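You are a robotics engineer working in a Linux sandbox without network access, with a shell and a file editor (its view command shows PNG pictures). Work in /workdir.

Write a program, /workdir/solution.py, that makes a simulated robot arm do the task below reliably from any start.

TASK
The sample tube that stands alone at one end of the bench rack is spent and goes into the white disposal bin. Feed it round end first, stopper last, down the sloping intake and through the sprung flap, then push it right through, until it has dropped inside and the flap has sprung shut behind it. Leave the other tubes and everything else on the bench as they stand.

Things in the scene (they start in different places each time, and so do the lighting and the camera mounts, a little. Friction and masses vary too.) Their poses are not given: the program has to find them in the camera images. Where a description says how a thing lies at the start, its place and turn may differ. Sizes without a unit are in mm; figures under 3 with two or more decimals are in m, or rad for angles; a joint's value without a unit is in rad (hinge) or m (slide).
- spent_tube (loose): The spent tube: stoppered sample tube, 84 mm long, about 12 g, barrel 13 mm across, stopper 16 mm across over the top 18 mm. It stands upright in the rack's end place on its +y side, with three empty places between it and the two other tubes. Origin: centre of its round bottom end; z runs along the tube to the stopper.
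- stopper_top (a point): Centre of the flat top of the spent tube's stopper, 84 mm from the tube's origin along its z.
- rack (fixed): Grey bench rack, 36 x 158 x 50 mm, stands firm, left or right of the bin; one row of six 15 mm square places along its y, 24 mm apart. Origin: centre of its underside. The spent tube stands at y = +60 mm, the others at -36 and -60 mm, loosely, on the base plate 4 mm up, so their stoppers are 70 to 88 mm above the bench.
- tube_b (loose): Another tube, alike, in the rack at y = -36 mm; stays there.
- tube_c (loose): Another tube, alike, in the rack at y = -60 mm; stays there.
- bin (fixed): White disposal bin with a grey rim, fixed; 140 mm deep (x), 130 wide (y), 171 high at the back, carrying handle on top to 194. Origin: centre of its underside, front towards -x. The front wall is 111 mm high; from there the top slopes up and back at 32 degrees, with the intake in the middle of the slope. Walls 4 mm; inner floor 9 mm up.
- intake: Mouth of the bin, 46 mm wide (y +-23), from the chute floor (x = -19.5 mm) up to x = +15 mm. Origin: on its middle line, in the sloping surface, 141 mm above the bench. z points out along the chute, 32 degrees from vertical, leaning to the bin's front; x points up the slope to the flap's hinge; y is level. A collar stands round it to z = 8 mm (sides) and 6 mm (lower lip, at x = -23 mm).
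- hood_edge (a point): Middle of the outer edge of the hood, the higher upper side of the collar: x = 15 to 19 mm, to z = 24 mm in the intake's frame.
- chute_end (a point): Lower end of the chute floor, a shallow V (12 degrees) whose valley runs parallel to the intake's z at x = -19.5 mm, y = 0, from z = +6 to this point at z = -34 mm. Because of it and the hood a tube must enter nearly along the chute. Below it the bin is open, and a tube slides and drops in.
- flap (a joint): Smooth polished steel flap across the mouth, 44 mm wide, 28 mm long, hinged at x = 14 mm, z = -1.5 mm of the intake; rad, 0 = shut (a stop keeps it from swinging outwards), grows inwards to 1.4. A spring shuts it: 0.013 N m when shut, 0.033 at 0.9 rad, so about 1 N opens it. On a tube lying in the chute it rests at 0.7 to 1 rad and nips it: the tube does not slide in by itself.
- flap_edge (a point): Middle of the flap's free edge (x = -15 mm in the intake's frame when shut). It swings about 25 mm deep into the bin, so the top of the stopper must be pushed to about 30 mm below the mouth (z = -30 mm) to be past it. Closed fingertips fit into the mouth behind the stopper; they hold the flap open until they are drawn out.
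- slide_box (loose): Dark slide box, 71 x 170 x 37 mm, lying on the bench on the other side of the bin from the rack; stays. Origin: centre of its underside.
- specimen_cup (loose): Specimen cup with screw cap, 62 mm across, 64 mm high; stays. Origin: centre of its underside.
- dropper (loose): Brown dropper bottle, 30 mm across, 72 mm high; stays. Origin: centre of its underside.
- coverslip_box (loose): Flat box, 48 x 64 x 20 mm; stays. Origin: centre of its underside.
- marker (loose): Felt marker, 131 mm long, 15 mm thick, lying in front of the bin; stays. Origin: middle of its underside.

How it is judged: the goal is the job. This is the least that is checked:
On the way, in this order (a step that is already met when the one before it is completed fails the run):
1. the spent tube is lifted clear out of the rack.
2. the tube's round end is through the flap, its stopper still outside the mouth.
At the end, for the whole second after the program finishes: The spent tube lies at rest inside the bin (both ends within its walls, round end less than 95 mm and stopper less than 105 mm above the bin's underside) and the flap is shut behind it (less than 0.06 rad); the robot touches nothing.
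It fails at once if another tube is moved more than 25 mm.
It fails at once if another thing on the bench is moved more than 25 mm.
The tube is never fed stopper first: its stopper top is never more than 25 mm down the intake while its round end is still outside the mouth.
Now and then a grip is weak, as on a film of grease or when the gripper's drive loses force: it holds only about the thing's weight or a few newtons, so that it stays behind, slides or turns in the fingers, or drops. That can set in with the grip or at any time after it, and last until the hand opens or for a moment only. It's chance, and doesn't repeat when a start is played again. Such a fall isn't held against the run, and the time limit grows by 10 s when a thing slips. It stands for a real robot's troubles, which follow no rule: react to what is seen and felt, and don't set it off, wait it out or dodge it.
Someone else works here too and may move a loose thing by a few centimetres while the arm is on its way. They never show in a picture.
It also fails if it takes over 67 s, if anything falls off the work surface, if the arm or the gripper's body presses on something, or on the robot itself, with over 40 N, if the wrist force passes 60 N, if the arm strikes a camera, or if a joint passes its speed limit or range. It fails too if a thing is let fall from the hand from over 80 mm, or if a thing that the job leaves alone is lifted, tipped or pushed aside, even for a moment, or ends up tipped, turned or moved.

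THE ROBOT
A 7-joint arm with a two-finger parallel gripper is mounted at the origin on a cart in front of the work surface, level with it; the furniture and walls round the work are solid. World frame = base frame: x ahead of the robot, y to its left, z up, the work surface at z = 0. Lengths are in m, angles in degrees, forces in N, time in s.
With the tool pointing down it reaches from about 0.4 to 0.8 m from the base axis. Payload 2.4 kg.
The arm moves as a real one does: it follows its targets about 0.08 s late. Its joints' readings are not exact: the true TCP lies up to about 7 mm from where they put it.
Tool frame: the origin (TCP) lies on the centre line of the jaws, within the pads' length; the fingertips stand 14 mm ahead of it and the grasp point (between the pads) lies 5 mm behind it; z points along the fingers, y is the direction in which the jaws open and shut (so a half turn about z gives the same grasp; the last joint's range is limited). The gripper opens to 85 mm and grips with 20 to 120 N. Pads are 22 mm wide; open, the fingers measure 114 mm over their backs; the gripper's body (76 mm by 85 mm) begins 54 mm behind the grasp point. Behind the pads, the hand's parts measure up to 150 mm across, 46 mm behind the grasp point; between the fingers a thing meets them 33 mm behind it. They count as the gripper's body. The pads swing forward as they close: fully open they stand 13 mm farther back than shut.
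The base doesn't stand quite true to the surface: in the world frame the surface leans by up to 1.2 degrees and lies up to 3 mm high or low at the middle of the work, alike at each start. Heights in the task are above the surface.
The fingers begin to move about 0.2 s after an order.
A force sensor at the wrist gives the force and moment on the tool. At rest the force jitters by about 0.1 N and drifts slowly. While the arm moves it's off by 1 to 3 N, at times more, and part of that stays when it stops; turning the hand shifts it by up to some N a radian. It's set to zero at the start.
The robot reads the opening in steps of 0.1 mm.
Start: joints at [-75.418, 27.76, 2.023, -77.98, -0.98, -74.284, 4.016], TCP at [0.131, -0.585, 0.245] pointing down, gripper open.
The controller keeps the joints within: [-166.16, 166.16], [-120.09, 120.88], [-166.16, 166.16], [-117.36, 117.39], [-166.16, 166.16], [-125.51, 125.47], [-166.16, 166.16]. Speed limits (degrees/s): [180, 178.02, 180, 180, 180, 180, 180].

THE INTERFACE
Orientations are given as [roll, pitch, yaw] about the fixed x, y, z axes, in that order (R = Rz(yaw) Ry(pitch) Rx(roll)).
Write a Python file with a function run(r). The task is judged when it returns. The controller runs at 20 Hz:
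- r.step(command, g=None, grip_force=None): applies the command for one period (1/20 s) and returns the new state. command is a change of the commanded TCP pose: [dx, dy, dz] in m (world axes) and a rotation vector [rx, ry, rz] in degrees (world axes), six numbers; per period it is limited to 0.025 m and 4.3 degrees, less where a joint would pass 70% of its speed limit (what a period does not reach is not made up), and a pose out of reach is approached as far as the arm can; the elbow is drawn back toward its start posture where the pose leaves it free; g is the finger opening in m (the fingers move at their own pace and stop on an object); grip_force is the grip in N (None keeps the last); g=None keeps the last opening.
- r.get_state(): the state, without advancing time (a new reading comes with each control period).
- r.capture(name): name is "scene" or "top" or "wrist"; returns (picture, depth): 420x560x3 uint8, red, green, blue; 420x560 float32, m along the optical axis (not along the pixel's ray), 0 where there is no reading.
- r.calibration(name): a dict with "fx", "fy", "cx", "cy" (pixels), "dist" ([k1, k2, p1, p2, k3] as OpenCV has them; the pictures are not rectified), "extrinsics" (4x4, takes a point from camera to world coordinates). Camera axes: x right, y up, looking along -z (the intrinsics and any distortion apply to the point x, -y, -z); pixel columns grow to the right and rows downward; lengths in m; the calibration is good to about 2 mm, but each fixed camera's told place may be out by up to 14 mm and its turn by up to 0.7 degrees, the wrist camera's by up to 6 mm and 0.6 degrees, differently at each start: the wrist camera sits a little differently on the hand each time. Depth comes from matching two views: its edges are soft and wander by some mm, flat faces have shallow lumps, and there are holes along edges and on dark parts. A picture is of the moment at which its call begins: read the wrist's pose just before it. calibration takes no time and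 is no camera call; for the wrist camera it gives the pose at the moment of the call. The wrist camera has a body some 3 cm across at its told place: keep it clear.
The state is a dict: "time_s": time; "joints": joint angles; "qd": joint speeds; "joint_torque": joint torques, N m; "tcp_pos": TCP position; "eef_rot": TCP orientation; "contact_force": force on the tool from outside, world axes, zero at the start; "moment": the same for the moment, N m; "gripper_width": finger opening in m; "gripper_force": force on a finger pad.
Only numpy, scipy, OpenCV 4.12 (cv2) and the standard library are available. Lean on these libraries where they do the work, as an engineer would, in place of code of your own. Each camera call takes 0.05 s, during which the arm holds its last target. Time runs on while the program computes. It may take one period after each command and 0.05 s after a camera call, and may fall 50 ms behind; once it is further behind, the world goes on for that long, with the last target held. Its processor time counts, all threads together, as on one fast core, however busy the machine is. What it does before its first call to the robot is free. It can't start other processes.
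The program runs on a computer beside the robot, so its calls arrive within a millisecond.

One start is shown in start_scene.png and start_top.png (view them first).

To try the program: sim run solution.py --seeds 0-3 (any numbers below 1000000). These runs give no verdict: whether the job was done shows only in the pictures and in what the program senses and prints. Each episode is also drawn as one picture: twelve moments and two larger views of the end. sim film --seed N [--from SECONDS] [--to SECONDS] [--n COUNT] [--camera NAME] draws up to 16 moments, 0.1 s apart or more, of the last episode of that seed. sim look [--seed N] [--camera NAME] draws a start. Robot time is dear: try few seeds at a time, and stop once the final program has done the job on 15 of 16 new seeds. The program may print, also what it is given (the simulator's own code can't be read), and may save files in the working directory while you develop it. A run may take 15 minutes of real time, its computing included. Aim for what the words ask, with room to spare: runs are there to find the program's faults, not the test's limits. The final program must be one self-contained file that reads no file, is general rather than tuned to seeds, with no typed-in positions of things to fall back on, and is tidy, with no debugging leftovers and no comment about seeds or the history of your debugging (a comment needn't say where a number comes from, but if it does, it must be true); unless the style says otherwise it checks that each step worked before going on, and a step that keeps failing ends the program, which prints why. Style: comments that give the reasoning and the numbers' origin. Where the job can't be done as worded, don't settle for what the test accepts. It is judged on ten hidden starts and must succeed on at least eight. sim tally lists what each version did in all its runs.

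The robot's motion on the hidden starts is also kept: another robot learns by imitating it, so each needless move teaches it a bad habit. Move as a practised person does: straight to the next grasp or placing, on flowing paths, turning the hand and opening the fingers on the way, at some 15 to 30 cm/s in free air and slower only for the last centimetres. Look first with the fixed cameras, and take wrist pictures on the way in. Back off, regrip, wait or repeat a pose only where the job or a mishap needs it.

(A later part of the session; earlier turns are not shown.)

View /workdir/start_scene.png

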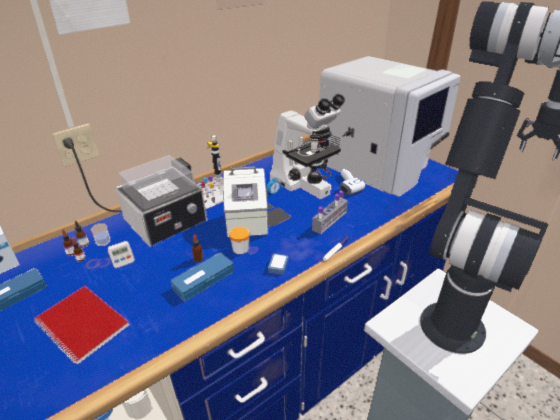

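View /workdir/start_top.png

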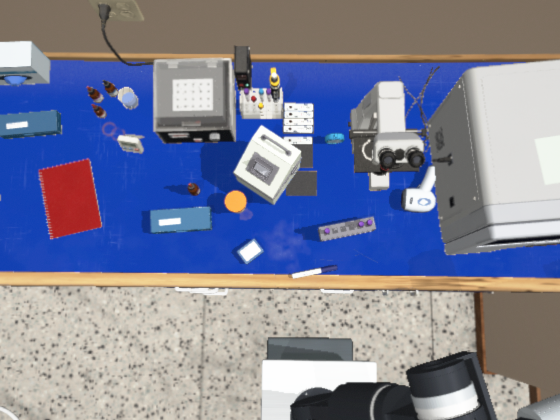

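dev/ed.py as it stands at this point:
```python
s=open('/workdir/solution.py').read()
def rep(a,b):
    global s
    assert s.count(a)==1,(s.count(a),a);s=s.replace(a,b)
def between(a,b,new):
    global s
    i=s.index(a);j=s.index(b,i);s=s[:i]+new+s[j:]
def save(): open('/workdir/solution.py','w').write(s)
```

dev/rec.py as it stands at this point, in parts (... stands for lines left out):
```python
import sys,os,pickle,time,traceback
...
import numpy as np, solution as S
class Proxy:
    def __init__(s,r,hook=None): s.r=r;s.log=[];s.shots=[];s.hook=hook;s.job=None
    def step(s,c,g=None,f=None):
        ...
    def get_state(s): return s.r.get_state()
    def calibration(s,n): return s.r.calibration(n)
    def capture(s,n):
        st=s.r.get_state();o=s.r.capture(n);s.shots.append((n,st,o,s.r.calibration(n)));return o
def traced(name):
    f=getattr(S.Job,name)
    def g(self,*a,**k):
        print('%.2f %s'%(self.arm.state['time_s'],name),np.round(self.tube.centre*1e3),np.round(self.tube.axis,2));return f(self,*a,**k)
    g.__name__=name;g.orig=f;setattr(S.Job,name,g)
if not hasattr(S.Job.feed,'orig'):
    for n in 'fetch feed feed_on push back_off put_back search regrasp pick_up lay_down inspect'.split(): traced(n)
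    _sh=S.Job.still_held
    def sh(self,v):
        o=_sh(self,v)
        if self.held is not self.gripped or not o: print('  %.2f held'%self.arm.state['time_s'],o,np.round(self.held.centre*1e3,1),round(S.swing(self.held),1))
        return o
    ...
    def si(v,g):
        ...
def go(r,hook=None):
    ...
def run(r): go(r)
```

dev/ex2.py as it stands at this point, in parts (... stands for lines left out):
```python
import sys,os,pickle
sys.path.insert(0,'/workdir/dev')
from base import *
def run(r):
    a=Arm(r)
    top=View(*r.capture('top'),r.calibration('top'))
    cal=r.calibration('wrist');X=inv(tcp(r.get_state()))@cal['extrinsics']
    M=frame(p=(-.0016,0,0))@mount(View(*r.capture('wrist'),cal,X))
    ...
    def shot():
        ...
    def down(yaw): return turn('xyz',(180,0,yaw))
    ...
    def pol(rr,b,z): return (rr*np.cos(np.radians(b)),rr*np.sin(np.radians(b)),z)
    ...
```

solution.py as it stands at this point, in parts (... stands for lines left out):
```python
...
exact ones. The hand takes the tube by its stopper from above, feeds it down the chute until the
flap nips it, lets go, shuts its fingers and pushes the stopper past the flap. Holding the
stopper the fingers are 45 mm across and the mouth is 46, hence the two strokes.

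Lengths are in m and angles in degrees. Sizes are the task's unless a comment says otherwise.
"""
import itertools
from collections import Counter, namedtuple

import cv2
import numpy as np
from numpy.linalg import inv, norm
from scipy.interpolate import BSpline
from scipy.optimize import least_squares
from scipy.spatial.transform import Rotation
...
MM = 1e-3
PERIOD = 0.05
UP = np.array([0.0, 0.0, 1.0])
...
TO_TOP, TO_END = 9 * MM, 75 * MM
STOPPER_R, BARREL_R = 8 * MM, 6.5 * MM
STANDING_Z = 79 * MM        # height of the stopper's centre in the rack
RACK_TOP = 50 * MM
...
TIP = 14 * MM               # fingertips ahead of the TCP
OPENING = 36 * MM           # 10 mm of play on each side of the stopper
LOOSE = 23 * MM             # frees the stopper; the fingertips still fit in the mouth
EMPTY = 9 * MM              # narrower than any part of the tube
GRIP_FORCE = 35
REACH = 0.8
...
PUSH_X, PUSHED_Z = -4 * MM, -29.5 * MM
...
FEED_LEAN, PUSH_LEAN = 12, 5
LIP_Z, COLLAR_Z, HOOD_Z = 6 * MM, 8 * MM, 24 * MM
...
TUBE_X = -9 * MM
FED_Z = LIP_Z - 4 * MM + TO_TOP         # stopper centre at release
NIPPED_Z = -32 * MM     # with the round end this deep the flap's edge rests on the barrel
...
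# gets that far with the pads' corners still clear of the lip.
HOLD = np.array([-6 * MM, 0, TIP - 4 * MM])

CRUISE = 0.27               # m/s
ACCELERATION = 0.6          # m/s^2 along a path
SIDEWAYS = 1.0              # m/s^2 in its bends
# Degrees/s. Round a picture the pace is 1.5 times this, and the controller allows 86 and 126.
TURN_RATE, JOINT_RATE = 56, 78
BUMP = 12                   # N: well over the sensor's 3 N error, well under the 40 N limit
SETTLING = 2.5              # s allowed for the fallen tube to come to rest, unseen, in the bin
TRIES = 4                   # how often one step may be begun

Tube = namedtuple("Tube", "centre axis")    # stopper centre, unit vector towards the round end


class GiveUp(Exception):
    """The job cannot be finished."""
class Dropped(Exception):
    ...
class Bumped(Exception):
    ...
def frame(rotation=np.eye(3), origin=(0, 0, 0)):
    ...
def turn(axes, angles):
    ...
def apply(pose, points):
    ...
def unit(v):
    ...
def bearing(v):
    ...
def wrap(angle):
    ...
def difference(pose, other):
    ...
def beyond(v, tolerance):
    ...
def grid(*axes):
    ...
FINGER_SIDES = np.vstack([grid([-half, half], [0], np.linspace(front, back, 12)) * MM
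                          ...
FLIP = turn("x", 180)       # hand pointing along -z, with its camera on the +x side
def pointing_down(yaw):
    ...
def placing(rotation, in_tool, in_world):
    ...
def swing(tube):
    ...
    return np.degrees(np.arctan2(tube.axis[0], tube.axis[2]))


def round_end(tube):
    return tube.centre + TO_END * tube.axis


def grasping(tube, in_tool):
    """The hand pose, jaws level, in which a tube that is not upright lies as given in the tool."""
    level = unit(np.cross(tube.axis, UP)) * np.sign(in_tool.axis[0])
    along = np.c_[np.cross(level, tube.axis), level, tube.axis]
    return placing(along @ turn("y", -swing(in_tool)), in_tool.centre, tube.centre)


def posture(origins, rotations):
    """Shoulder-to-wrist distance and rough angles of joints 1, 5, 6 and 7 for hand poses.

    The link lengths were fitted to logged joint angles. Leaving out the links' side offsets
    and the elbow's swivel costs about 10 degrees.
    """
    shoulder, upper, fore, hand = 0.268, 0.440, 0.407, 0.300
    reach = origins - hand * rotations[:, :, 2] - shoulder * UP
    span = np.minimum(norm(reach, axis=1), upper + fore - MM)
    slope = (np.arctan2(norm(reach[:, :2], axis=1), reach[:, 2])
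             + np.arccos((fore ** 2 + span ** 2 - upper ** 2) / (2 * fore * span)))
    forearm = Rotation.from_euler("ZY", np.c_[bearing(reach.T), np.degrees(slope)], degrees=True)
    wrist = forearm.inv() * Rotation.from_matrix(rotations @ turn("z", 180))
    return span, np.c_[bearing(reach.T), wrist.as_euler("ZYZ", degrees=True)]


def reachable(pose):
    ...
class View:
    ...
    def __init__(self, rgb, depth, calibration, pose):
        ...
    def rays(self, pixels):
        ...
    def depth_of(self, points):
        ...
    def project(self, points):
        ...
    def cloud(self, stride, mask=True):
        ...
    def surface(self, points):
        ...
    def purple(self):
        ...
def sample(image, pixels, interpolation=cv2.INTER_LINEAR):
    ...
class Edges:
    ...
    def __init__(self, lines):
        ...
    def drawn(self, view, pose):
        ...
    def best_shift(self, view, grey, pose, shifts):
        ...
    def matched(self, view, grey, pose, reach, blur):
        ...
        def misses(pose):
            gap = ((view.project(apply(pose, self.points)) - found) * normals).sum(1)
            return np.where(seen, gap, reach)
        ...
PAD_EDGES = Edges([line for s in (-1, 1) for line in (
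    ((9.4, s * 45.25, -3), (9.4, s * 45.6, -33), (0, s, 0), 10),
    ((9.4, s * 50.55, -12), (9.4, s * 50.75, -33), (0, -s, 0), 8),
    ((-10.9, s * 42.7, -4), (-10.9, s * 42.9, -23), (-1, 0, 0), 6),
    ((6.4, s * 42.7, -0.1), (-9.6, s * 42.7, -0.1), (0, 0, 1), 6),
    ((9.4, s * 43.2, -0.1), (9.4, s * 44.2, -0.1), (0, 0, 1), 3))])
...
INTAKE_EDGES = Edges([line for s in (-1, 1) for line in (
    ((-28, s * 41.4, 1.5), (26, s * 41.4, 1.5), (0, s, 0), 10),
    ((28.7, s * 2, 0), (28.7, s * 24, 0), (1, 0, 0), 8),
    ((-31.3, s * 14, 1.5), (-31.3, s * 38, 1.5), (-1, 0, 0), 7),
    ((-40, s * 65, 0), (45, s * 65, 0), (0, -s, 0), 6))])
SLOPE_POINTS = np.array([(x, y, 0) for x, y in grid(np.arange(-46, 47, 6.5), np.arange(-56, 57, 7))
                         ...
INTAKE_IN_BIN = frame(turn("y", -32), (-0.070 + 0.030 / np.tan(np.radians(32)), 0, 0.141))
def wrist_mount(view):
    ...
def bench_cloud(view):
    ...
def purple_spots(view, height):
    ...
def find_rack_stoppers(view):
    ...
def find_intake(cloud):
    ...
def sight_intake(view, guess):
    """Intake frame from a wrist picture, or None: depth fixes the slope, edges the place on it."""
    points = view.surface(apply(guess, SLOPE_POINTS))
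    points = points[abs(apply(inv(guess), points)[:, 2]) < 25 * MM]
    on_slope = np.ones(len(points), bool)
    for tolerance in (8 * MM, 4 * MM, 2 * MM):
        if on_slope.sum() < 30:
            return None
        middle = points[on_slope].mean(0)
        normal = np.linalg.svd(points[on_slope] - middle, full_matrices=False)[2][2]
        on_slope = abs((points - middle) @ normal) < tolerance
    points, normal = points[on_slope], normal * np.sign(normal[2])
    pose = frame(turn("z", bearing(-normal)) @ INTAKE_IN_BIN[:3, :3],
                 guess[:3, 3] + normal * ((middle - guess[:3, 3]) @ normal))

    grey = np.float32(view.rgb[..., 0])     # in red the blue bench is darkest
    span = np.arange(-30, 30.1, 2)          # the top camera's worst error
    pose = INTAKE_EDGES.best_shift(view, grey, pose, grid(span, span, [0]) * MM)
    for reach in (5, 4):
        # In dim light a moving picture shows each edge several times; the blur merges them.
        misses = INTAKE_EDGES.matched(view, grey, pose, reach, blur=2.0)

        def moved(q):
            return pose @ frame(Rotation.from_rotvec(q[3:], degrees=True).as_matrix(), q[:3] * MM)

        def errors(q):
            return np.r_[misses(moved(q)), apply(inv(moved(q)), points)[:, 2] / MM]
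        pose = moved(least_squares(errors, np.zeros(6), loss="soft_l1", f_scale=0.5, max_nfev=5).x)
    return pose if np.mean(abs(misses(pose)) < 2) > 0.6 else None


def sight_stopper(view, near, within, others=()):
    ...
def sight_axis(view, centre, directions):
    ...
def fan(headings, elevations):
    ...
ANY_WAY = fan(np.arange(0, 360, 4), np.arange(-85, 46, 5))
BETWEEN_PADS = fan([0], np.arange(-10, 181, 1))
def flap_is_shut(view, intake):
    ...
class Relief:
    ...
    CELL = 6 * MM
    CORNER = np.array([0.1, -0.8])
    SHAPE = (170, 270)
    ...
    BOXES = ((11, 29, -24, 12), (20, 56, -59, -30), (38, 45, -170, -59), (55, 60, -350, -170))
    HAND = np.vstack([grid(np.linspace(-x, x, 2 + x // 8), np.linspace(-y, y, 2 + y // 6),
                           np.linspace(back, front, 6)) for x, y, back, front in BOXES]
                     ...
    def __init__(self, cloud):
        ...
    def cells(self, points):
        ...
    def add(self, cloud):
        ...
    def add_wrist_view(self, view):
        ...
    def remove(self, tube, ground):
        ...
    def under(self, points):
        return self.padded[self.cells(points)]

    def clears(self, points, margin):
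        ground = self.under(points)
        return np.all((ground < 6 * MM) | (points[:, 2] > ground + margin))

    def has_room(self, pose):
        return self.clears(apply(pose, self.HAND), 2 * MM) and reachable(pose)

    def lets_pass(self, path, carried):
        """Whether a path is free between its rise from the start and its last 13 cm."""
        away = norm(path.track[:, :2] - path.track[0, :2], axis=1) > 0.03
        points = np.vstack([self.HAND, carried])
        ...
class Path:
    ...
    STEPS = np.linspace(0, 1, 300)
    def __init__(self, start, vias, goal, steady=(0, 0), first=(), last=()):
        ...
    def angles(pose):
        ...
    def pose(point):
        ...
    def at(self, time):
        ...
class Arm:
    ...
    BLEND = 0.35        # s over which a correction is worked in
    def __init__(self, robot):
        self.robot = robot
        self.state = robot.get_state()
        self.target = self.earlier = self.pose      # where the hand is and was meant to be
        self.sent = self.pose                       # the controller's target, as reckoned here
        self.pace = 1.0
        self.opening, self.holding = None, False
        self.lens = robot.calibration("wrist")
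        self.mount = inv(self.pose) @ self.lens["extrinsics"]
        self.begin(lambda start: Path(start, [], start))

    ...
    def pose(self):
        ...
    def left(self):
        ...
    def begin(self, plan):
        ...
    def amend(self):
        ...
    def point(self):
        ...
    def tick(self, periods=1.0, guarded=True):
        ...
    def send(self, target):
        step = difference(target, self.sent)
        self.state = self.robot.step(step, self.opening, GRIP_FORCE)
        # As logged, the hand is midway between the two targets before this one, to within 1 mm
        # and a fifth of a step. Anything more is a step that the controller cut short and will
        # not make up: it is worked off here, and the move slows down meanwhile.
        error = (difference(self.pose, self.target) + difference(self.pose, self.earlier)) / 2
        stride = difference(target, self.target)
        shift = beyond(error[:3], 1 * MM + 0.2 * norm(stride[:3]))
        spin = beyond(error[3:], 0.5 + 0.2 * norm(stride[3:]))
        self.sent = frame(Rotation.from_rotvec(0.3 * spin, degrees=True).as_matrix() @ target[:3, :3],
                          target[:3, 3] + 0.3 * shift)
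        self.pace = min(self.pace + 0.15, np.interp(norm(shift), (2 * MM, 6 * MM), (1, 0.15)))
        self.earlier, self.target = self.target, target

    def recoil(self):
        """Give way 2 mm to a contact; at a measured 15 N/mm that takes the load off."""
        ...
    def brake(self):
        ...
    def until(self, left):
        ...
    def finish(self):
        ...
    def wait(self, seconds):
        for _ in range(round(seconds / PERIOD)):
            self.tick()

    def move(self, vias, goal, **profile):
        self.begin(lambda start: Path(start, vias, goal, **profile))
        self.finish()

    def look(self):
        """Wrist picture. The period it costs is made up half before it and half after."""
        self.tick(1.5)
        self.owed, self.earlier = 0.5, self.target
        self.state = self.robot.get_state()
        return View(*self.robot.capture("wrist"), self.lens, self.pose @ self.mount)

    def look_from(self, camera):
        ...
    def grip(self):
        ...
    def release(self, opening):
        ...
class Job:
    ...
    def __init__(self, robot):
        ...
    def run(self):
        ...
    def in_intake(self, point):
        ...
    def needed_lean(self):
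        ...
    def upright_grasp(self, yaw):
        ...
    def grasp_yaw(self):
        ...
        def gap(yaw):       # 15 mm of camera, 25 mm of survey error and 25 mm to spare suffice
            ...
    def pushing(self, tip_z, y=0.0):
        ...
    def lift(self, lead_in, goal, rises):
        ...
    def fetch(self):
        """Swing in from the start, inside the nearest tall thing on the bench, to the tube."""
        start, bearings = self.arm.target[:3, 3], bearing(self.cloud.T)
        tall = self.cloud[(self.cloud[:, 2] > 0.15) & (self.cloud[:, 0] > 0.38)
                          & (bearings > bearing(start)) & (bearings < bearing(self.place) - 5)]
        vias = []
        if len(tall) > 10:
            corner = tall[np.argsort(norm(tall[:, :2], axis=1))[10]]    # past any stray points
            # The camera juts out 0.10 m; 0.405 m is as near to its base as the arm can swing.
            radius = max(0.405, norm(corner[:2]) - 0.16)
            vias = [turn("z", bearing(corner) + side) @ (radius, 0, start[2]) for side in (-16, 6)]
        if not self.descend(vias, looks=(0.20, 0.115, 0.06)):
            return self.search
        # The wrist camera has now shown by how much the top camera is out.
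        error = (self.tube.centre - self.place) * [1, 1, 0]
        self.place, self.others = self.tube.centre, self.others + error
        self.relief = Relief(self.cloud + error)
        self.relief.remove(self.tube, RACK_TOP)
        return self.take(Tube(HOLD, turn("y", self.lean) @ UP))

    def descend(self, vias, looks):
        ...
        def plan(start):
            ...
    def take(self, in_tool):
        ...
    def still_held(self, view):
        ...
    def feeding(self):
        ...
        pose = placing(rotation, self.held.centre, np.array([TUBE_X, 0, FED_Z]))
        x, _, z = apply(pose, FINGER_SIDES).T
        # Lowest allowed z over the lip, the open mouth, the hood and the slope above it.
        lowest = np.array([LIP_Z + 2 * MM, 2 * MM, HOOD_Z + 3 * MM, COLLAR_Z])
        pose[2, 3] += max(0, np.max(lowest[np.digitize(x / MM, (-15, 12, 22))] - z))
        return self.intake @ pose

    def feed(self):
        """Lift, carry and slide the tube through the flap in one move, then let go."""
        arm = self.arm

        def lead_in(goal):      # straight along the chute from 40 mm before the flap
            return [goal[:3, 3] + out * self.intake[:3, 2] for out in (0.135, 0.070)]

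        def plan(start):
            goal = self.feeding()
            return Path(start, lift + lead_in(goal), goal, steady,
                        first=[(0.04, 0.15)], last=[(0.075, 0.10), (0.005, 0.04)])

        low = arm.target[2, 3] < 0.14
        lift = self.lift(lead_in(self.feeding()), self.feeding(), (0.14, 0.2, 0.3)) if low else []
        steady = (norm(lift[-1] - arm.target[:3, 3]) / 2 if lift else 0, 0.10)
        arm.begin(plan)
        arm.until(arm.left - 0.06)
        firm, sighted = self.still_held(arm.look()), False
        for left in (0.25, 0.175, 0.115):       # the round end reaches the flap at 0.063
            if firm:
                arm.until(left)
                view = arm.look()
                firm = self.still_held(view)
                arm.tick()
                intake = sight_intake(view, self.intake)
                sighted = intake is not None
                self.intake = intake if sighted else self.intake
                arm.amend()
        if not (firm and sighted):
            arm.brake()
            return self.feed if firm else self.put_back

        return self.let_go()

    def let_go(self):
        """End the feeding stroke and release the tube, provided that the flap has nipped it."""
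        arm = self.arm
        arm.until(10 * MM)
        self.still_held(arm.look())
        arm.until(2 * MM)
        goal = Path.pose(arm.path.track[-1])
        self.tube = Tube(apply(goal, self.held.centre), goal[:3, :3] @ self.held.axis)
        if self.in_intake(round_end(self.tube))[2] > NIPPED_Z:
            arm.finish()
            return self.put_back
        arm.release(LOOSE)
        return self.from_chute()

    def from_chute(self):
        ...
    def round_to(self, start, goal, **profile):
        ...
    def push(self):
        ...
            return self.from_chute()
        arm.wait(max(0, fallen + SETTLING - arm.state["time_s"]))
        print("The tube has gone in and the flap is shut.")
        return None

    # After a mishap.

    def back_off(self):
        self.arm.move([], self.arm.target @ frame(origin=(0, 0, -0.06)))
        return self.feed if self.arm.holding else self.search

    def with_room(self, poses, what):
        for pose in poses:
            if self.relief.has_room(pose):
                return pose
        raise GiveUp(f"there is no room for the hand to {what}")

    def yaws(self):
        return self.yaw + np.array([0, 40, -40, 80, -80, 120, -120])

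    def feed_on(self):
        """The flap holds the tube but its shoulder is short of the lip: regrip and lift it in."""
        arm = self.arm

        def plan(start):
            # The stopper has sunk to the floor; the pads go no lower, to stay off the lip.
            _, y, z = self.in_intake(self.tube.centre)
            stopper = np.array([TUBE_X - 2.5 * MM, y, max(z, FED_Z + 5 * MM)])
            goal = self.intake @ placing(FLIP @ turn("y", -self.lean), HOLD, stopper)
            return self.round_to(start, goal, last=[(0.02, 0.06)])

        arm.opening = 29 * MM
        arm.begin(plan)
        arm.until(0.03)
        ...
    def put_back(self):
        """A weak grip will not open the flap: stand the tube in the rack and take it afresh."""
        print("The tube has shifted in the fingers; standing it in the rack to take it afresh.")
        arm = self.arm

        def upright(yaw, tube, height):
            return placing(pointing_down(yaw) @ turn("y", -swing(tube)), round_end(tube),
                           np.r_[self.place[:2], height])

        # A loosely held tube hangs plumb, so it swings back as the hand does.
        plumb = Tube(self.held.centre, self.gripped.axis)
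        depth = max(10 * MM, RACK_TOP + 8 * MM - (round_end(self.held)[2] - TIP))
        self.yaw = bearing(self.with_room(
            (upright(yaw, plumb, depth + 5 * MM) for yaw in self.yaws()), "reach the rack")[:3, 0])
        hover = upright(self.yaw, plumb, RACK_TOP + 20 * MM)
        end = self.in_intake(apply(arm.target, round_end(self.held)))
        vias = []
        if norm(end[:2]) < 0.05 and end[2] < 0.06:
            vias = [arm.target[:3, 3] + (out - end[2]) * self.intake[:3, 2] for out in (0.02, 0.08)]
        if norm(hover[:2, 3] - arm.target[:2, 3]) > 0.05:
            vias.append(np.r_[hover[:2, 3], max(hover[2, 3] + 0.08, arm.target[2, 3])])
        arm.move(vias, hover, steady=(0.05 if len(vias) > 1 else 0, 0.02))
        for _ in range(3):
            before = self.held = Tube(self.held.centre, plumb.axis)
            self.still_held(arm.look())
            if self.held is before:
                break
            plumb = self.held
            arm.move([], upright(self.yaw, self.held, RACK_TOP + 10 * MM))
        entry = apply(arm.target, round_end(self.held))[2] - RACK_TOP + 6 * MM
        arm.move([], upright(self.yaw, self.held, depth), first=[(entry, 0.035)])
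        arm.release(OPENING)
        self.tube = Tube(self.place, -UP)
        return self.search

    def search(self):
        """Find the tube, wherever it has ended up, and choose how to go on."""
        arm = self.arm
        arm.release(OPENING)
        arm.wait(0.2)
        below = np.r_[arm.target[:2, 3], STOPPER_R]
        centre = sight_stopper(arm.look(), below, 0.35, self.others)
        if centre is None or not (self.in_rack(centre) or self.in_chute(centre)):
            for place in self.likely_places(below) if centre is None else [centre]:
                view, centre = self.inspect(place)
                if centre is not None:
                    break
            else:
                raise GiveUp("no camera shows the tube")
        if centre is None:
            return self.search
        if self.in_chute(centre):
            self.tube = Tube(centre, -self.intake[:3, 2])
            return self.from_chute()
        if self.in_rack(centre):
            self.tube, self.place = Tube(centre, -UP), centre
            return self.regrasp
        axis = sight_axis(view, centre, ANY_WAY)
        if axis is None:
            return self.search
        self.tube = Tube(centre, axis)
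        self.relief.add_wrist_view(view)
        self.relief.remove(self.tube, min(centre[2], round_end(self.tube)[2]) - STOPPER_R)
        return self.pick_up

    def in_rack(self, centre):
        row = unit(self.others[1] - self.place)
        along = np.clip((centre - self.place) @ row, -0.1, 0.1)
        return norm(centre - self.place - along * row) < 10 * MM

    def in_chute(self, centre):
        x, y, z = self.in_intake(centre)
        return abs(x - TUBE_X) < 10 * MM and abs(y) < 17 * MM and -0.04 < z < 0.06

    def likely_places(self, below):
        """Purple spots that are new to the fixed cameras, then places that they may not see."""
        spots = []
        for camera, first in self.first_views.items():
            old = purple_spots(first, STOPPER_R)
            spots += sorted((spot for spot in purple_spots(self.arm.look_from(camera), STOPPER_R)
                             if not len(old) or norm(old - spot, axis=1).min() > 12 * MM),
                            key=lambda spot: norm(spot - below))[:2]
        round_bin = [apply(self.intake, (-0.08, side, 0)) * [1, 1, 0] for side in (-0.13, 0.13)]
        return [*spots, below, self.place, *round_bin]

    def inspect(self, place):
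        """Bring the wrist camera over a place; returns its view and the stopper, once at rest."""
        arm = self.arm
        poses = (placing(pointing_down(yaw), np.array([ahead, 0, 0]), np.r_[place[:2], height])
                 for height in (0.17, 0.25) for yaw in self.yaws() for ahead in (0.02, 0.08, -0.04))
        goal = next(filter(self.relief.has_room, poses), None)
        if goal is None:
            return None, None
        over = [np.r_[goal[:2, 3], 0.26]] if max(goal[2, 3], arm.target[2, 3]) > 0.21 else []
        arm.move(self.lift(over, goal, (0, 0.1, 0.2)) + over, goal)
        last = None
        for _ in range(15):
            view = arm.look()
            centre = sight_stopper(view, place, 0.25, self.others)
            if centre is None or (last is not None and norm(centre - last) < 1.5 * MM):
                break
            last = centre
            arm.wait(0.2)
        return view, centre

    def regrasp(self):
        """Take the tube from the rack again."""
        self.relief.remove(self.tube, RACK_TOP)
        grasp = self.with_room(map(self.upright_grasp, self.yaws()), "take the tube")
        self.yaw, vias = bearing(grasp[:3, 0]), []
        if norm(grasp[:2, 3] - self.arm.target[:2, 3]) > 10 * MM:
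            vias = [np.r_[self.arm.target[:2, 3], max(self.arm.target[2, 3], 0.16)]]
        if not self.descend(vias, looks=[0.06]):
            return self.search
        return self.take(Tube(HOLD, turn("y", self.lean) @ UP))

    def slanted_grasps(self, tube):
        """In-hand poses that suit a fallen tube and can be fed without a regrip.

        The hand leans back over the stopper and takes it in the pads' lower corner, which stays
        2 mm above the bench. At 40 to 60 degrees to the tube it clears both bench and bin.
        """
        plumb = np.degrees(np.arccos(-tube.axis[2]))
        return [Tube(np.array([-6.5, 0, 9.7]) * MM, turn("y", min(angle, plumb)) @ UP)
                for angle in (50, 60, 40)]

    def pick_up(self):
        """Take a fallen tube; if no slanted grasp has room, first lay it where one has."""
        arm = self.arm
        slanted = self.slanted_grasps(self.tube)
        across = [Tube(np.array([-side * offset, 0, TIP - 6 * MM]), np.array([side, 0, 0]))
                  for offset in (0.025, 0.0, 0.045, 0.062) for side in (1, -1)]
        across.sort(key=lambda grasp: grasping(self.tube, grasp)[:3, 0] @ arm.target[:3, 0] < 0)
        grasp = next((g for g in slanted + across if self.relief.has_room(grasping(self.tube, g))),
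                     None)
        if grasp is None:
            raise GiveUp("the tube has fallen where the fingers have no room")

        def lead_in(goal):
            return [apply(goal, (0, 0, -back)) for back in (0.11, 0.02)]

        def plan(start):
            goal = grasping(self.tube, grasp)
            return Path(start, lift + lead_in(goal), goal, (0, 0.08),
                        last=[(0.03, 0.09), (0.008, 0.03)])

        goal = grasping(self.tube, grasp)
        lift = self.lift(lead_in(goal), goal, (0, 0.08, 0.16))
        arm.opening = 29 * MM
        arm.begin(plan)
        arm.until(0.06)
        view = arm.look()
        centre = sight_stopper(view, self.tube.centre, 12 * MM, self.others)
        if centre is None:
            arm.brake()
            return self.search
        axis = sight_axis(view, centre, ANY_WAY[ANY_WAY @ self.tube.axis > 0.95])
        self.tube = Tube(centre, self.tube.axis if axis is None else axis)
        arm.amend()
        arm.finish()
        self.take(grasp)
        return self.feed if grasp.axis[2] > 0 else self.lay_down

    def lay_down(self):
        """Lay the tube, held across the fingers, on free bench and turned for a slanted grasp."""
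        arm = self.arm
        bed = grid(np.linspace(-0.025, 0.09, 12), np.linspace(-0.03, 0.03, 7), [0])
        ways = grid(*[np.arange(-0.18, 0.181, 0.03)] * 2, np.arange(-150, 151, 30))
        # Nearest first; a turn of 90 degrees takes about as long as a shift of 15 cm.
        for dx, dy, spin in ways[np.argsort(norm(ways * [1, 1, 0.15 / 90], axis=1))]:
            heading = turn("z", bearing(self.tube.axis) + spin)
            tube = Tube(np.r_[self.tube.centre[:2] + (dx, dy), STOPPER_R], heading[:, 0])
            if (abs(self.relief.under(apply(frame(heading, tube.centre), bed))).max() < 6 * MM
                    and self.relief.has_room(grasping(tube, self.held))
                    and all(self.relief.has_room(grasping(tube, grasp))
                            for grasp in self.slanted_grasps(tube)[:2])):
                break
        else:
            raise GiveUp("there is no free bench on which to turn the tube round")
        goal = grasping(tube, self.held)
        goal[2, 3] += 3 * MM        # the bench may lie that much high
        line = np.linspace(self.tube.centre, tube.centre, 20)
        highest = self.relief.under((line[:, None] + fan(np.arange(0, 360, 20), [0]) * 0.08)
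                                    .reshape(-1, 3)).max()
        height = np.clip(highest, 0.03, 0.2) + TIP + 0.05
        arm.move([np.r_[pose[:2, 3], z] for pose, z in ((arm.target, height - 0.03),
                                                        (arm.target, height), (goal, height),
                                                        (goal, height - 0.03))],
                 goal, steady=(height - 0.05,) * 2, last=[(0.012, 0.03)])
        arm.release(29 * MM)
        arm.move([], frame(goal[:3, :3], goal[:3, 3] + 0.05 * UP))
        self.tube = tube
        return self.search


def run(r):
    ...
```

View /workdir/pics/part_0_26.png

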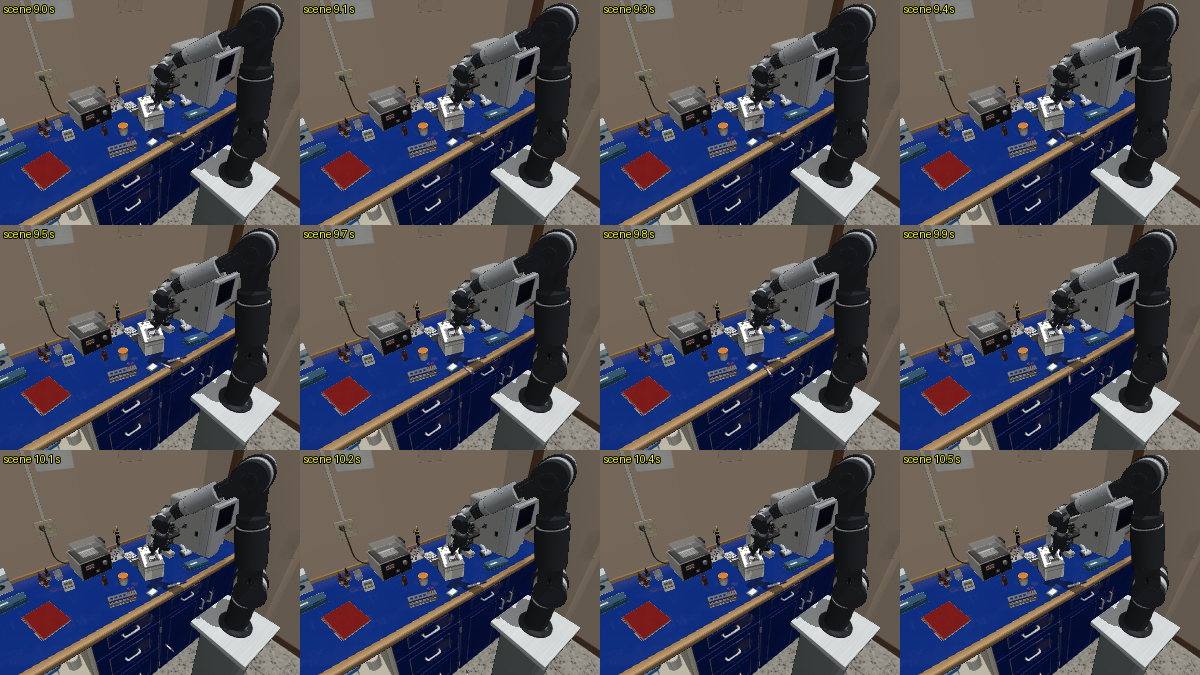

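```bash
cd /workdir; cat > dev/t7.py <<'E'
import sys;sys.path.insert(0,'/workdir')
import solution as S
from solution import *
import pickle
np.set_printoptions(precision=1,suppress=True,linewidth=190)
tcp=lambda s:frame(turn('xyz',s['eef_rot']),s['tcp_pos'])
d=pickle.load(open('data/run_485_82.pkl','rb'));I=d['intake'];L=[]
om=Edges.matched;ob=Edges.best_shift
def m(self,view,grey,pose,reach,blur):
    f=om(self,view,grey,pose,reach,blur);print(reach,(inv(I)@pose)[:3,3]*1e3,f(pose));return f
Edges.matched=m
for n,s,(rgb,dep),cal in d['shots']:
    if n=='wrist' and 6.9<s['time_s']<7.3:
        v=View(rgb,dep,cal,tcp(s)@d['mount']);print(sight_intake(v,I) is not None)
        im=cv2.resize(rgb,None,fx=3,fy=3,interpolation=cv2.INTER_CUBIC)
        for u in v.project(apply(I,INTAKE_EDGES.points)): cv2.circle(im,tuple(np.int32((u+.5)*3)),2,(255,0,0),-1)
        L.append(im[:660,600:,::-1])
cv2.imwrite('pics/d.png',np.vstack(L))
E
python3 dev/t7.py
```

View /workdir/pics/d.png

```text
5 [-2.  -0.   0.3] [ 0.5  0.5 -0.5  0.5  0.5  0.2  0.3  0.   0.5  1.3  0.5  0.5  0.   0.   0.   0.2  0.3  0.3  4.   3.7  3.8  3.8  3.5  3.2  3.   5.2  3.3  5.   5.   5.   5.   2.   5.3  5.2  5.3  5.3  5.3
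  5.2  5.2  5.2  5.3  0.5 -0.5  0.5  0.   0.   0.2  0.   0.   4.   4.5  3.5  3.8  4.   3.5  2.8 -0.3 -0.5 -0.2 -0.7  0.   5. ]
4 [-1.9 -0.6  0.2] [ 1.   0.8  0.7  1.   1.   1.   1.   0.7  0.8  1.7  0.2  0.7  0.2  0.2  0.5  1.   0.3 -0.3  3.7  3.8  3.7  4.2  3.5  3.3  3.3  4.3  4.3  4.   4.   4.   4.   1.   4.3  4.3  4.2  4.3  4.2
  4.3  4.2  4.3  4.2  0.5  0.3  0.   0.3  0.8  0.2  0.2  0.5  4.   4.   4.   4.3  4.3  4.   3.   0.7  1.   0.8  0.3  1.   4. ]
False
5 [-0.  -2.   0.9] [2.5 2.5 2.3 2.7 2.8 2.8 3.3 2.8 3.5 3.3 1.5 1.5 1.5 1.5 0.8 1.3 1.3 0.5 1.8 2.  1.7 1.8 1.5 1.5 2.  3.3 3.5 3.2 3.7 3.8 3.8 4.  3.8 4.3 4.2 4.5 4.5 5.  4.5 5.2 4.5 1.5 1.2 1.5 1.5 1.5 1.5
 1.5 2.  1.5 1.5 1.8 1.5 0.8 1.2 1.2 2.5 2.5 2.5 3.  3.  3.3]
4 [-0.5 -2.4  0.8] [3.8 3.3 3.5 3.5 3.5 3.8 3.5 3.5 3.8 3.  0.5 1.2 0.8 0.7 1.  1.  1.  0.  2.2 2.  2.2 2.  1.7 1.8 2.  1.7 2.  2.5 3.  3.3 3.8 2.5 3.3 3.  3.5 3.7 4.  4.  4.3 4.2 4.3 0.7 0.5 0.5 0.5 0.3 0.2
 0.3 0.2 2.8 2.5 3.2 2.5 2.5 2.5 3.  4.  3.5 3.2 3.2 2.7 3. ]
False
```

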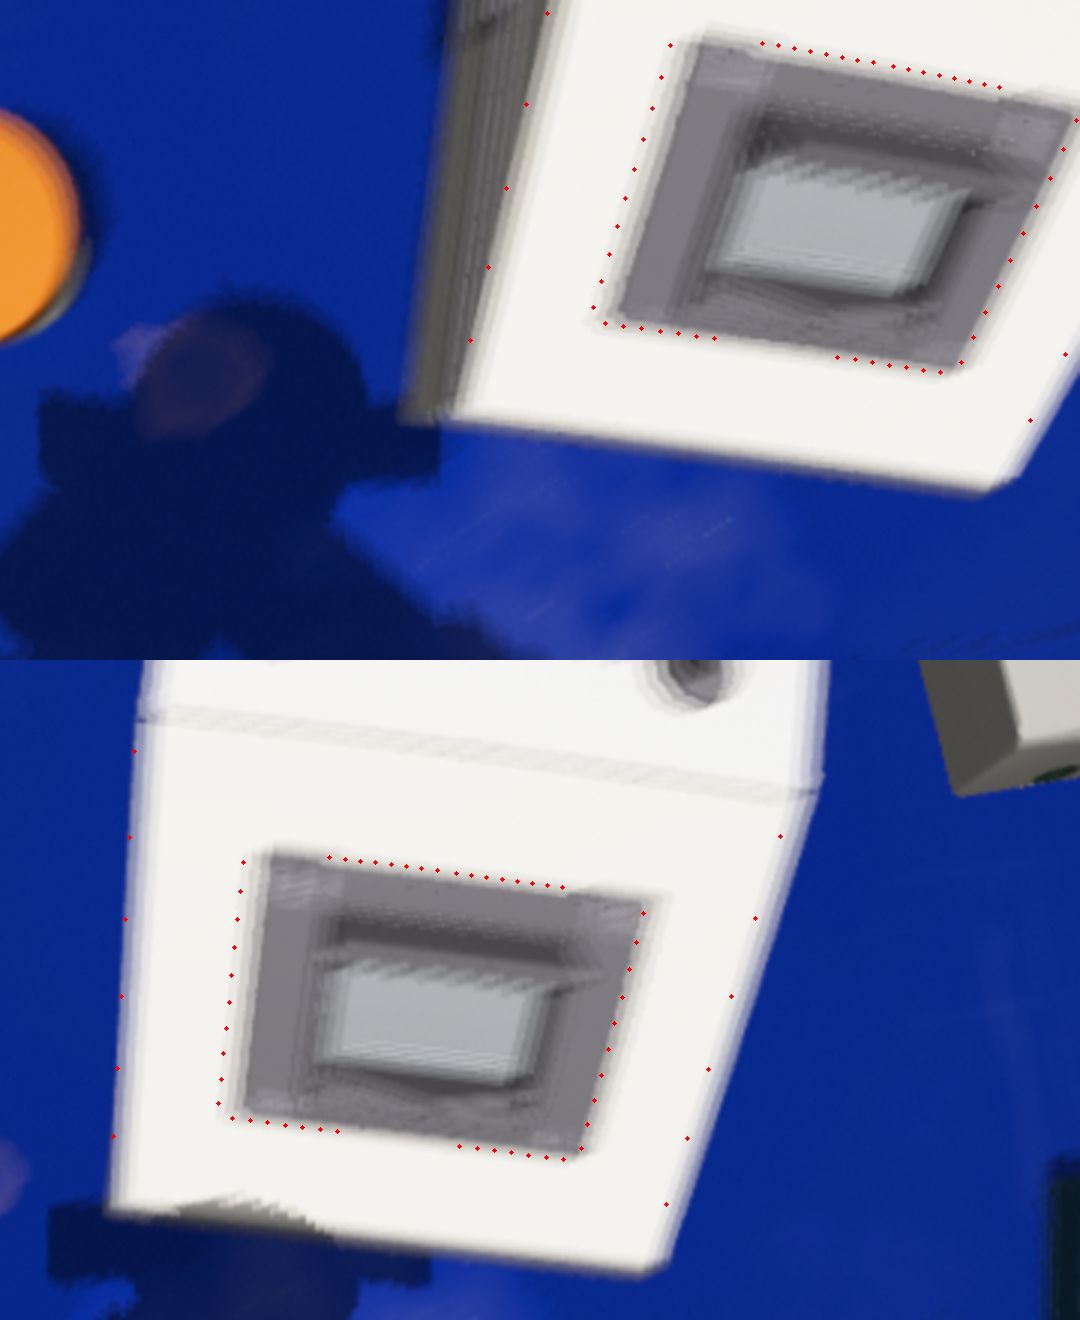

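```bash
cd /workdir; cat > dev/edit5.py <<'E'
from ed import *
rep("return np.where(seen, gap, reach)","return np.where(seen, gap, 2 * reach)")
rep('''    return pose if np.mean(abs(misses(pose)) < 2) > 0.6 else None''','''    # At full speed the blur itself moves an edge by up to 4 pixels.
    return pose if np.mean(abs(misses(pose)) < 4) > 0.7 else None''')
rep("from collections import Counter, namedtuple","from collections import Counter, deque, namedtuple")
rep("        self.pace = 1.0\n","        self.pace = 1.0\n        self.trail = deque([self.pose], 60)\n")
rep("        self.earlier, self.target = self.target, target\n","""        self.earlier, self.target = self.target, target
        if norm(target[:3, 3] - self.trail[-1][:3, 3]) > 5 * MM:
            self.trail.append(target)
""")
rep('''    def look(self):''','''    def retrace(self, distance):
        """Go back the way the hand came."""
        here = self.target[:3, 3]
        self.move([], next((pose for pose in reversed(self.trail)
                            if norm(pose[:3, 3] - here) > distance), self.trail[0]))

    def look(self):''')
rep('''        self.relief = Relief(self.cloud + error)
''','''        self.intake = frame(origin=error) @ self.intake
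        self.relief = Relief(self.cloud + error)
''')
between('    def feed(self):','    def let_go(self):','''    def aim(self):
        """Look at tube and mouth, and correct the move. Returns whether the grip is firm, and by
        how much the goal has moved (infinite if the mouth was not seen)."""
        before, view = self.feeding(), self.arm.look()
        firm = self.still_held(view)
        if not firm:
            return False, np.inf
        self.arm.tick()         # spreads the computing over two periods
        intake = sight_intake(view, self.intake)
        if intake is None:
            return True, np.inf
        self.intake = intake
        self.arm.amend()
        return True, norm(difference(self.feeding(), before)[:3])

    def feed(self):
        """Lift, carry and slide the tube through the flap in one move."""
        arm = self.arm

        def lead_in(goal):      # straight along the chute from 40 mm before the flap
            return [goal[:3, 3] + out * self.intake[:3, 2] for out in (0.135, 0.070)]

        def plan(start):
            goal = self.feeding()
            return Path(start, lift + lead_in(goal), goal, steady,
                        first=[(0.04, 0.15)], last=[(0.13, 0.15), *FEEDING_PACE])

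        lift = self.lift(lead_in(self.feeding()), self.feeding(), (0.14, 0.2, 0.3))
        steady = (norm(lift[-1] - arm.target[:3, 3]) / 2 if lift else 0, 0.10)
        arm.begin(plan)
        arm.until(arm.left - 0.06)
        firm, moved = self.still_held(arm.look()), np.inf
        for left in (0.25, 0.185, 0.125):       # the round end reaches the collar at 0.07
            if firm:
                arm.until(left)
                firm, moved = self.aim()
        if firm and moved < SURE:
            return self.slide_in()
        arm.brake()
        return self.line_up if firm else self.put_back

    def slide_in(self):
        """Go on into the mouth. A last look, slow and sharp, aims the fingertips."""
        self.arm.until(0.065)
        if not self.aim()[0]:
            self.arm.brake()
            return self.put_back
        return self.let_go()

''')
rep("JOINT_RATE = 56, 78\n","JOINT_RATE = 56, 78\nFEEDING_PACE = ((0.075, 0.10), (0.005, 0.04))       # (distance from the end, speed)\nSURE = 5 * MM               # the tube enters only when two sightings agree this well\n")
between('    def back_off(self):','    def with_room','''    def back_off(self):
        self.arm.retrace(0.03)
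        if not self.arm.holding:
            return self.search
        return self.line_up if self.way_out() else self.feed

    def way_out(self):
        """Via points that draw a held tube straight out of the mouth; none if it is elsewhere."""
        x, y, z = self.in_intake(apply(self.arm.target, self.held.centre))
        if np.hypot(x, y) > 0.05 or not 0 < z < 0.15:
            return []
        return [self.arm.target[:3, 3] + max(out - z, 0) * self.intake[:3, 2] for out in (0.1, 0.13)]

    def line_up(self):
        """Stop 40 mm before the flap and look again, until the place of the mouth is sure."""
        arm = self.arm

        def standoff():
            return frame(origin=0.105 * self.intake[:3, 2]) @ self.feeding()

        arm.begin(lambda start: Path(start, vias, standoff())) if False else None
''')
rep('''        arm.begin(lambda start: Path(start, vias, standoff())) if False else None
''','''        arm.move(self.way_out()[:1], standoff())
        for _ in range(3):
            arm.begin(lambda start: Path(start, [], standoff()))
            firm, moved = self.aim()
            arm.finish()
            if not firm:
                return self.put_back
            if moved < SURE:
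                arm.begin(lambda start: Path(start, [], self.feeding(), last=FEEDING_PACE))
                return self.slide_in()
        raise GiveUp("the wrist camera does not show the bin's mouth")

''')
between('''        end = self.in_intake(apply(arm.target, round_end(self.held)))
        vias = []''','''        if norm(hover[:2, 3] - arm''','''        vias = self.way_out()
''')
rep("steady=(0.05 if len(vias) > 1 else 0, 0.02))","steady=(0.08 if len(vias) > 1 else 0, 0.02))")
between('    def search(self):','    def in_rack(self','''    def search(self):
        """Find the tube, wherever it has ended up, and choose how to go on."""
        self.arm.release(OPENING)
        below = np.r_[self.arm.target[:2, 3], STOPPER_R]
        step, centre = self.examine(below)
        if step:
            return step
        for place in ([] if centre is None else [centre]) + self.likely_places(below):
            if self.hover_over(place):
                step, _ = self.examine(place)
                if step:
                    return step
        raise GiveUp("no camera shows the tube")

    def examine(self, place):
        """Watch the tube until it is still. Returns the step for it, if clear, and its stopper."""
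        arm, last = self.arm, None
        for _ in range(15):
            arm.wait(0.2)
            view = arm.look()
            centre = sight_stopper(view, place, 0.35, self.others)
            if centre is None:
                return None, last
            if last is not None and norm(centre - last) < 1.5 * MM:
                break
            last = centre
        if self.in_chute(centre):
            self.tube = Tube(centre, -self.intake[:3, 2])
            return self.from_chute(), centre
        if self.in_rack(centre):
            self.tube, self.place = Tube(centre, -UP), centre
            return self.regrasp, centre
        axis = sight_axis(view, centre, ANY_WAY)
        if axis is None:
            return None, centre
        self.tube = Tube(centre, axis)
        self.relief.add_wrist_view(view)
        self.relief.remove(self.tube, min(centre[2], round_end(self.tube)[2]) - STOPPER_R)
        return self.pick_up, centre

''')
between('    def inspect(self','    def regrasp(self','''    def hover_over(self, place):
        """Bring the wrist camera over a place, above the bin's handle. False if there is no room."""
        poses = (placing(pointing_down(yaw), np.array([ahead, 0, 0]), np.r_[place[:2], 0.24])
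                 for yaw in self.yaws() for ahead in (0.02, 0.08, -0.05))
        goal = next((pose for pose in poses if self.relief.has_room(pose, 25 * MM)), None)
        if goal is not None:
            self.arm.move(self.lift([], goal, (0.06, 0.12, 0.24)), goal)
        return goal is not None

''')
rep('''    def has_room(self, pose):
        return self.clears(apply(pose, self.HAND), 2 * MM) and reachable(pose)''','''    def has_room(self, pose, margin=2 * MM):
        return self.clears(apply(pose, self.HAND), margin) and reachable(pose)''')
between('def grasping(tube','def posture(','''class Grasp(namedtuple("Grasp", "angle along roll")):
    """A grasp of a tube that lies on something.

    `angle` is the tube's swing in the hand, `along` the pads' distance from the stopper's centre
    and `roll` the hand's tilt about the tube. A slanted hand takes the tube in its pads' lower
    corner. The lowest corner of the open fingers stays 2 mm above what the tube lies on.
    """

    def in_tool(self):
        axis = turn("y", self.angle) @ UP
        x = -6.5 * MM * np.sign(np.round(axis[0] * axis[2], 2))
        corner = abs(axis[2]) * (11 * MM - abs(x)) + 22 * MM * abs(np.sin(np.radians(self.roll)))
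        z = TIP - (STOPPER_R - 1.8 * MM - corner) / max(abs(axis[0]), 0.6)
        return Tube(np.array([x, 0, z]) - self.along * axis, axis)

    def pose(self, tube):
        level = unit(np.cross(tube.axis, UP)) * np.sign(self.angle)
        along = np.c_[np.cross(level, tube.axis), level, tube.axis]
        return placing(along @ turn("ZY", (self.roll, -self.angle)), self.in_tool().centre, tube.centre)


''')
between('    def slanted_grasps(','        def lead_in(goal):\n            return [apply','''    def slanted_grasps(self, tube):
        """Grasps by the stopper that need no regrip: at 40 to 60 degrees to the tube the hand
        clears the bench now and the bin later. A tube that leans needs less."""
        steep = np.degrees(np.arccos(-tube.axis[2]))
        return [Grasp(np.clip(steep, 5, angle), 0, 0) for angle in (50, 60, 40)]

    def pick_up(self):
        """Take a fallen tube; if no slanted grasp has room, first lay it where one has."""
        arm = self.arm
        # From above, either way round; near the robot the hand must tilt to spare the elbow.
        near_side = np.sign(self.tube.axis @ arm.target[:3, 0])
        across = [Grasp(side * angle, along, roll)
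                  for angle, roll in ((90, 0), (72, 0), (108, 0), (90, 8), (90, -8))
                  for along in (0.025, 0, 0.045, 0.062) for side in (near_side, -near_side)]
        grasp = next((grasp for grasp in self.slanted_grasps(self.tube) + across
                      if self.relief.has_room(grasp.pose(self.tube))), None)
        if grasp is None:
            raise GiveUp("the tube has fallen where the hand cannot take it")

''')
rep("            goal = grasping(self.tube, grasp)\n","            goal = grasp.pose(self.tube)\n")
rep("        goal = grasping(self.tube, grasp)\n","        goal = grasp.pose(self.tube)\n")
rep('''        self.take(grasp)
        return self.feed if grasp.axis[2] > 0 else self.lay_down

    def lay_down(self):''','''        step = self.take(grasp.in_tool())
        return self.lay_down(grasp) if grasp in across else step

    def lay_down(self, grasp):''')
rep('''has_room(grasping(tube, self.held))
                    and all(self.relief.has_room(grasping(tube, grasp))
                            for grasp in self.slanted_grasps(tube)[:2])):''','''has_room(grasp.pose(tube))
                    and all(self.relief.has_room(slanted.pose(tube), 10 * MM)
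                            for slanted in self.slanted_grasps(tube)[:2])):''')
rep("goal = grasping(tube, self.held)","goal = grasp.pose(tube)")
rep('''        arm.move([], frame(goal[:3, :3], goal[:3, 3] + 0.05 * UP))
        self.tube = tube
''','''        arm.move([], frame(goal[:3, :3], goal[:3, 3] + 0.10 * UP))
''')
save()
E
cd dev; python3 edit5.py; cd ..; sed -i "s/lay_down inspect/lay_down line_up hover_over/" dev/rec.py; sim run dev/rec.py --seeds 26,24,16,5
```

```text
seed 26: ran (14.4 s)
  peaks (forces smoothed over 0.04 s; joint_speed as a share of its limit): {'wrist_N': 2.61, 'joint_speed': 0.32}
  printed:
    0.00 fetch [474. 420.  79.] [-0. -0. -1.]
    5.45 feed [486. 419.  77.] [-0. -0. -1.]
      intake None
      intake (array([ 4.8,  0.2, -0.8]), np.float64(-16.4))
      intake (array([0.7, 0.9, 0.2]), np.float64(-17.0))
      intake (array([ 0.2,  1.3, -0.7]), np.float64(-16.8))
    8.85 push [554.  86. 148.] [ 0.51 -0.15 -0.85]
      intake (array([-1.4, -0.8, -0.1]), np.float64(-16.7))
    The tube has gone in and the flap is shut.
    /workdir/data/run_485_81.pkl lean 12 yaw -10 j4 -113.4
seed 24: ran (12.25 s)
  peaks (forces smoothed over 0.04 s; joint_speed as a share of its limit): {'wrist_N': 2.68, 'joint_speed': 0.33}
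  printed:
    0.00 fetch [ 458. -145.   79.] [-0. -0. -1.]
    3.60 feed [ 472. -160.   80.] [-0. -0. -1.]
      intake None
      intake (array([-1.2,  0.3,  1.7]), np.float64(-22.2))
      intake (array([ 0.1, -0.6, -0.3]), np.float64(-22.0))
      intake (array([ 0.3, -0.5, -0.1]), np.float64(-21.9))
    6.70 push [560.  62. 146.] [ 0.48 -0.2  -0.85]
      intake (array([ 0.4, -0.4, -0.1]), np.float64(-22.2))
    The tube has gone in and the flap is shut.
    /workdir/data/run_472_56.pkl lean 12 yaw -33 j4 -114.7
seed 16: ran (12.15 s)
  peaks (forces smoothed over 0.04 s; joint_speed as a share of its limit): {'wrist_N': 2.62, 'joint_speed': 0.46}
  printed:
    0.00 fetch [ 401. -182.   79.] [-0. -0. -1.]
    3.40 feed [ 411. -164.   81.] [-0. -0. -1.]
      intake None
      intake (array([-4.2,  0.6,  3.2]), np.float64(-26.7))
      intake (array([ 0.1, -0.2,  0.2]), np.float64(-26.8))
      intake (array([ 0.4,  0.1, -0.2]), np.float64(-26.8))
    6.65 push [583.  64. 146.] [ 0.46 -0.24 -0.85]
      intake (array([ 0.5,  0.2, -0.4]), np.float64(-26.9))
    The tube has gone in and the flap is shut.
    /workdir/data/run_410_57.pkl lean 6 yaw -27 j4 -113.3
seed 5: ran (14.0 s)
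  peaks (forces smoothed over 0.04 s; joint_speed as a share of its limit): {'wrist_N': 2.62, 'joint_speed': 0.26}
  printed:
    0.00 fetch [524. 402.  79.] [-0. -0. -1.]
    5.45 feed [521. 411.  77.] [-0. -0. -1.]
      intake None
      intake (array([ 3.2, -1.2, -3.8]), np.float64(-28.8))
      intake (array([0.7, 0.2, 0. ]), np.float64(-28.7))
      intake (array([ 0.6,  0.1, -0. ]), np.float64(-28.8))
    8.50 push [634. 145. 145.] [ 0.46 -0.26 -0.85]
      intake (array([ 0.3,  0.1, -0.3]), np.float64(-28.7))
    The tube has gone in and the flap is shut.
    /workdir/data/run_520_138.pkl lean 0 yaw -30 j4 -114.2
seed 5 drawn, picture: /workdir/pics/film_49_5.png
seed 16 drawn, picture: /workdir/pics/film_49_16.png
seed 24 drawn, picture: /workdir/pics/film_49_24.png
seed 26 drawn, picture: /workdir/pics/film_49_26.png
4 run
```

```bash
cd /workdir; cat > dev/edit6.py <<'E'
from ed import *
rep('''        for left in (0.25, 0.185, 0.125):       # the round end reaches the collar at 0.07
            if firm:
''','''        # The round end reaches the collar at 0.07. The middle look stands in for a failed first.
        for left, needed in ((0.195, True), (0.16, False), (0.125, True)):
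            if firm and (needed or moved == np.inf):
''')
save()
E
cd dev; python3 edit6.py; cd ..; cat > dev/drop.py <<'E'
import sys,json
sys.path.insert(0,'/workdir/dev')
import numpy as np, rec
def run(r):
    cfg=json.load(open('/workdir/dev/cfg.json'));st={'t':None,'L':None,'done':False}
    def hook(p,g,f):
        j=p.job
        if j is None or st['done']: return g,f
        a=j.arm
        if st['t'] is None and a.holding and a.left>.2 and st['L'] is None: st['L']=a.left;st['at']=np.random.default_rng().uniform(*cfg['at'])
        if st['t'] is None and st['L'] and (a.left<st['at'] if cfg.get('abs') else a.left<st['L']*(1-st['at'])): st['t']=a.state['time_s'];print('INDUCED at',round(st['t'],2),round(st['at'],3))
        if st['t'] is not None:
            if a.state['time_s']<st['t']+cfg['dur'] and g==0: return cfg['g'],f
            st['done']=True
        return g,f
    rec.go(r,hook)
E
echo '{"at":[0.15,0.55],"dur":0.2,"g":0.019}' > dev/cfg.json; sim run dev/drop.py --seeds 32-35
```

```text
seed 32: ran (18.25 s)
  peaks (forces smoothed over 0.04 s; joint_speed as a share of its limit): {'wrist_N': 2.22, 'joint_speed': 0.38}
  printed:
    0.00 fetch [470. 529.  79.] [-0. -0. -1.]
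    5.85 feed [463. 507.  75.] [-0. -0. -1.]
    INDUCED at 7.1 0.492
      7.45 held False [-6.  0. 10.] 0.0
    The tube is not between the fingers any more.
    7.90 search [463. 507.  75.] [-0. -0. -1.]
    8.40 hover_over [463. 507.  75.] [-0. -0. -1.]
    9.95 hover_over [463. 507.  75.] [-0. -0. -1.]
    12.15 hover_over [463. 507.  75.] [-0. -0. -1.]
    14.80 hover_over [463. 507.  75.] [-0. -0. -1.]
    GIVEUP no camera shows the tube
    /workdir/data/run_463_184.pkl lean 0 yaw -24 j4 -116.2
seed 33: ran (27.75 s)
  peaks (forces smoothed over 0.04 s; joint_speed as a share of its limit): {'wrist_N': 2.43, 'joint_speed': 0.68}
  printed:
    0.00 fetch [453. -98.  79.] [-0. -0. -1.]
    3.70 feed [458. -93.  81.] [-0. -0. -1.]
    INDUCED at 4.75 0.401
    The tube is not between the fingers any more.
    5.55 search [458. -93.  81.] [-0. -0. -1.]
    6.05 hover_over [458. -93.  81.] [-0. -0. -1.]
    8.20 pick_up [409.  90.  10.] [0.17 0.95 0.26]
    11.05 lay_down [408.  89.  10.] [0.18 0.95 0.26]
    14.60 search [408.  89.  10.] [0.18 0.95 0.26]
    15.40 pick_up [408. 271.   7.] [-0.36  0.93  0.  ]
    21.65 feed [410. 274.   8.] [-0.35  0.94  0.  ]
      intake None
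      intake None
      intake None
    25.55 line_up [410. 274.   8.] [-0.35  0.94  0.  ]
      intake None
      intake None
      intake None
    GIVEUP the wrist camera does not show the bin's mouth
    /workdir/data/run_457_151.pkl lean 0 yaw -27 j4 -117.2
seed 34: ran (17.65 s)
  peaks (forces smoothed over 0.04 s; joint_speed as a share of its limit): {'wrist_N': 2.58, 'joint_speed': 0.29}
  printed:
    0.00 fetch [446. 470.  79.] [-0. -0. -1.]
    5.65 feed [448. 489.  77.] [-0. -0. -1.]
    INDUCED at 6.75 0.446
      7.10 held False [-6.  0. 10.] 4.9
    The tube is not between the fingers any more.
    7.55 search [448. 489.  77.] [-0. -0. -1.]
    8.05 hover_over [448. 489.  77.] [-0. -0. -1.]
    9.60 hover_over [448. 489.  77.] [-0. -0. -1.]
    11.65 hover_over [448. 489.  77.] [-0. -0. -1.]
    14.20 hover_over [448. 489.  77.] [-0. -0. -1.]
    GIVEUP no camera shows the tube
    /workdir/data/run_448_208.pkl lean 5 yaw -19 j4 -116.1
seed 35: ran (17.35 s)
  peaks (forces smoothed over 0.04 s; joint_speed as a share of its limit): {'wrist_N': 2.29, 'joint_speed': 0.25}
  printed:
    0.00 fetch [436. 374.  79.] [-0. -0. -1.]
    5.30 feed [437. 378.  77.] [-0. -0. -1.]
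    INDUCED at 6.35 0.386
    The tube is not between the fingers any more.
    7.15 search [437. 378.  77.] [-0. -0. -1.]
    7.65 hover_over [437. 378.  77.] [-0. -0. -1.]
    9.20 hover_over [437. 378.  77.] [-0. -0. -1.]
    11.25 hover_over [437. 378.  77.] [-0. -0. -1.]
    13.90 hover_over [437. 378.  77.] [-0. -0. -1.]
    GIVEUP no camera shows the tube
    /workdir/data/run_436_79.pkl lean 12 yaw -12 j4 -111.9
seed 32 drawn, picture: /workdir/pics/film_53_32.png
seed 33 drawn, picture: /workdir/pics/film_53_33.png
seed 34 drawn, picture: /workdir/pics/film_53_34.png
seed 35 drawn, picture: /workdir/pics/film_53_35.png
4 run
```

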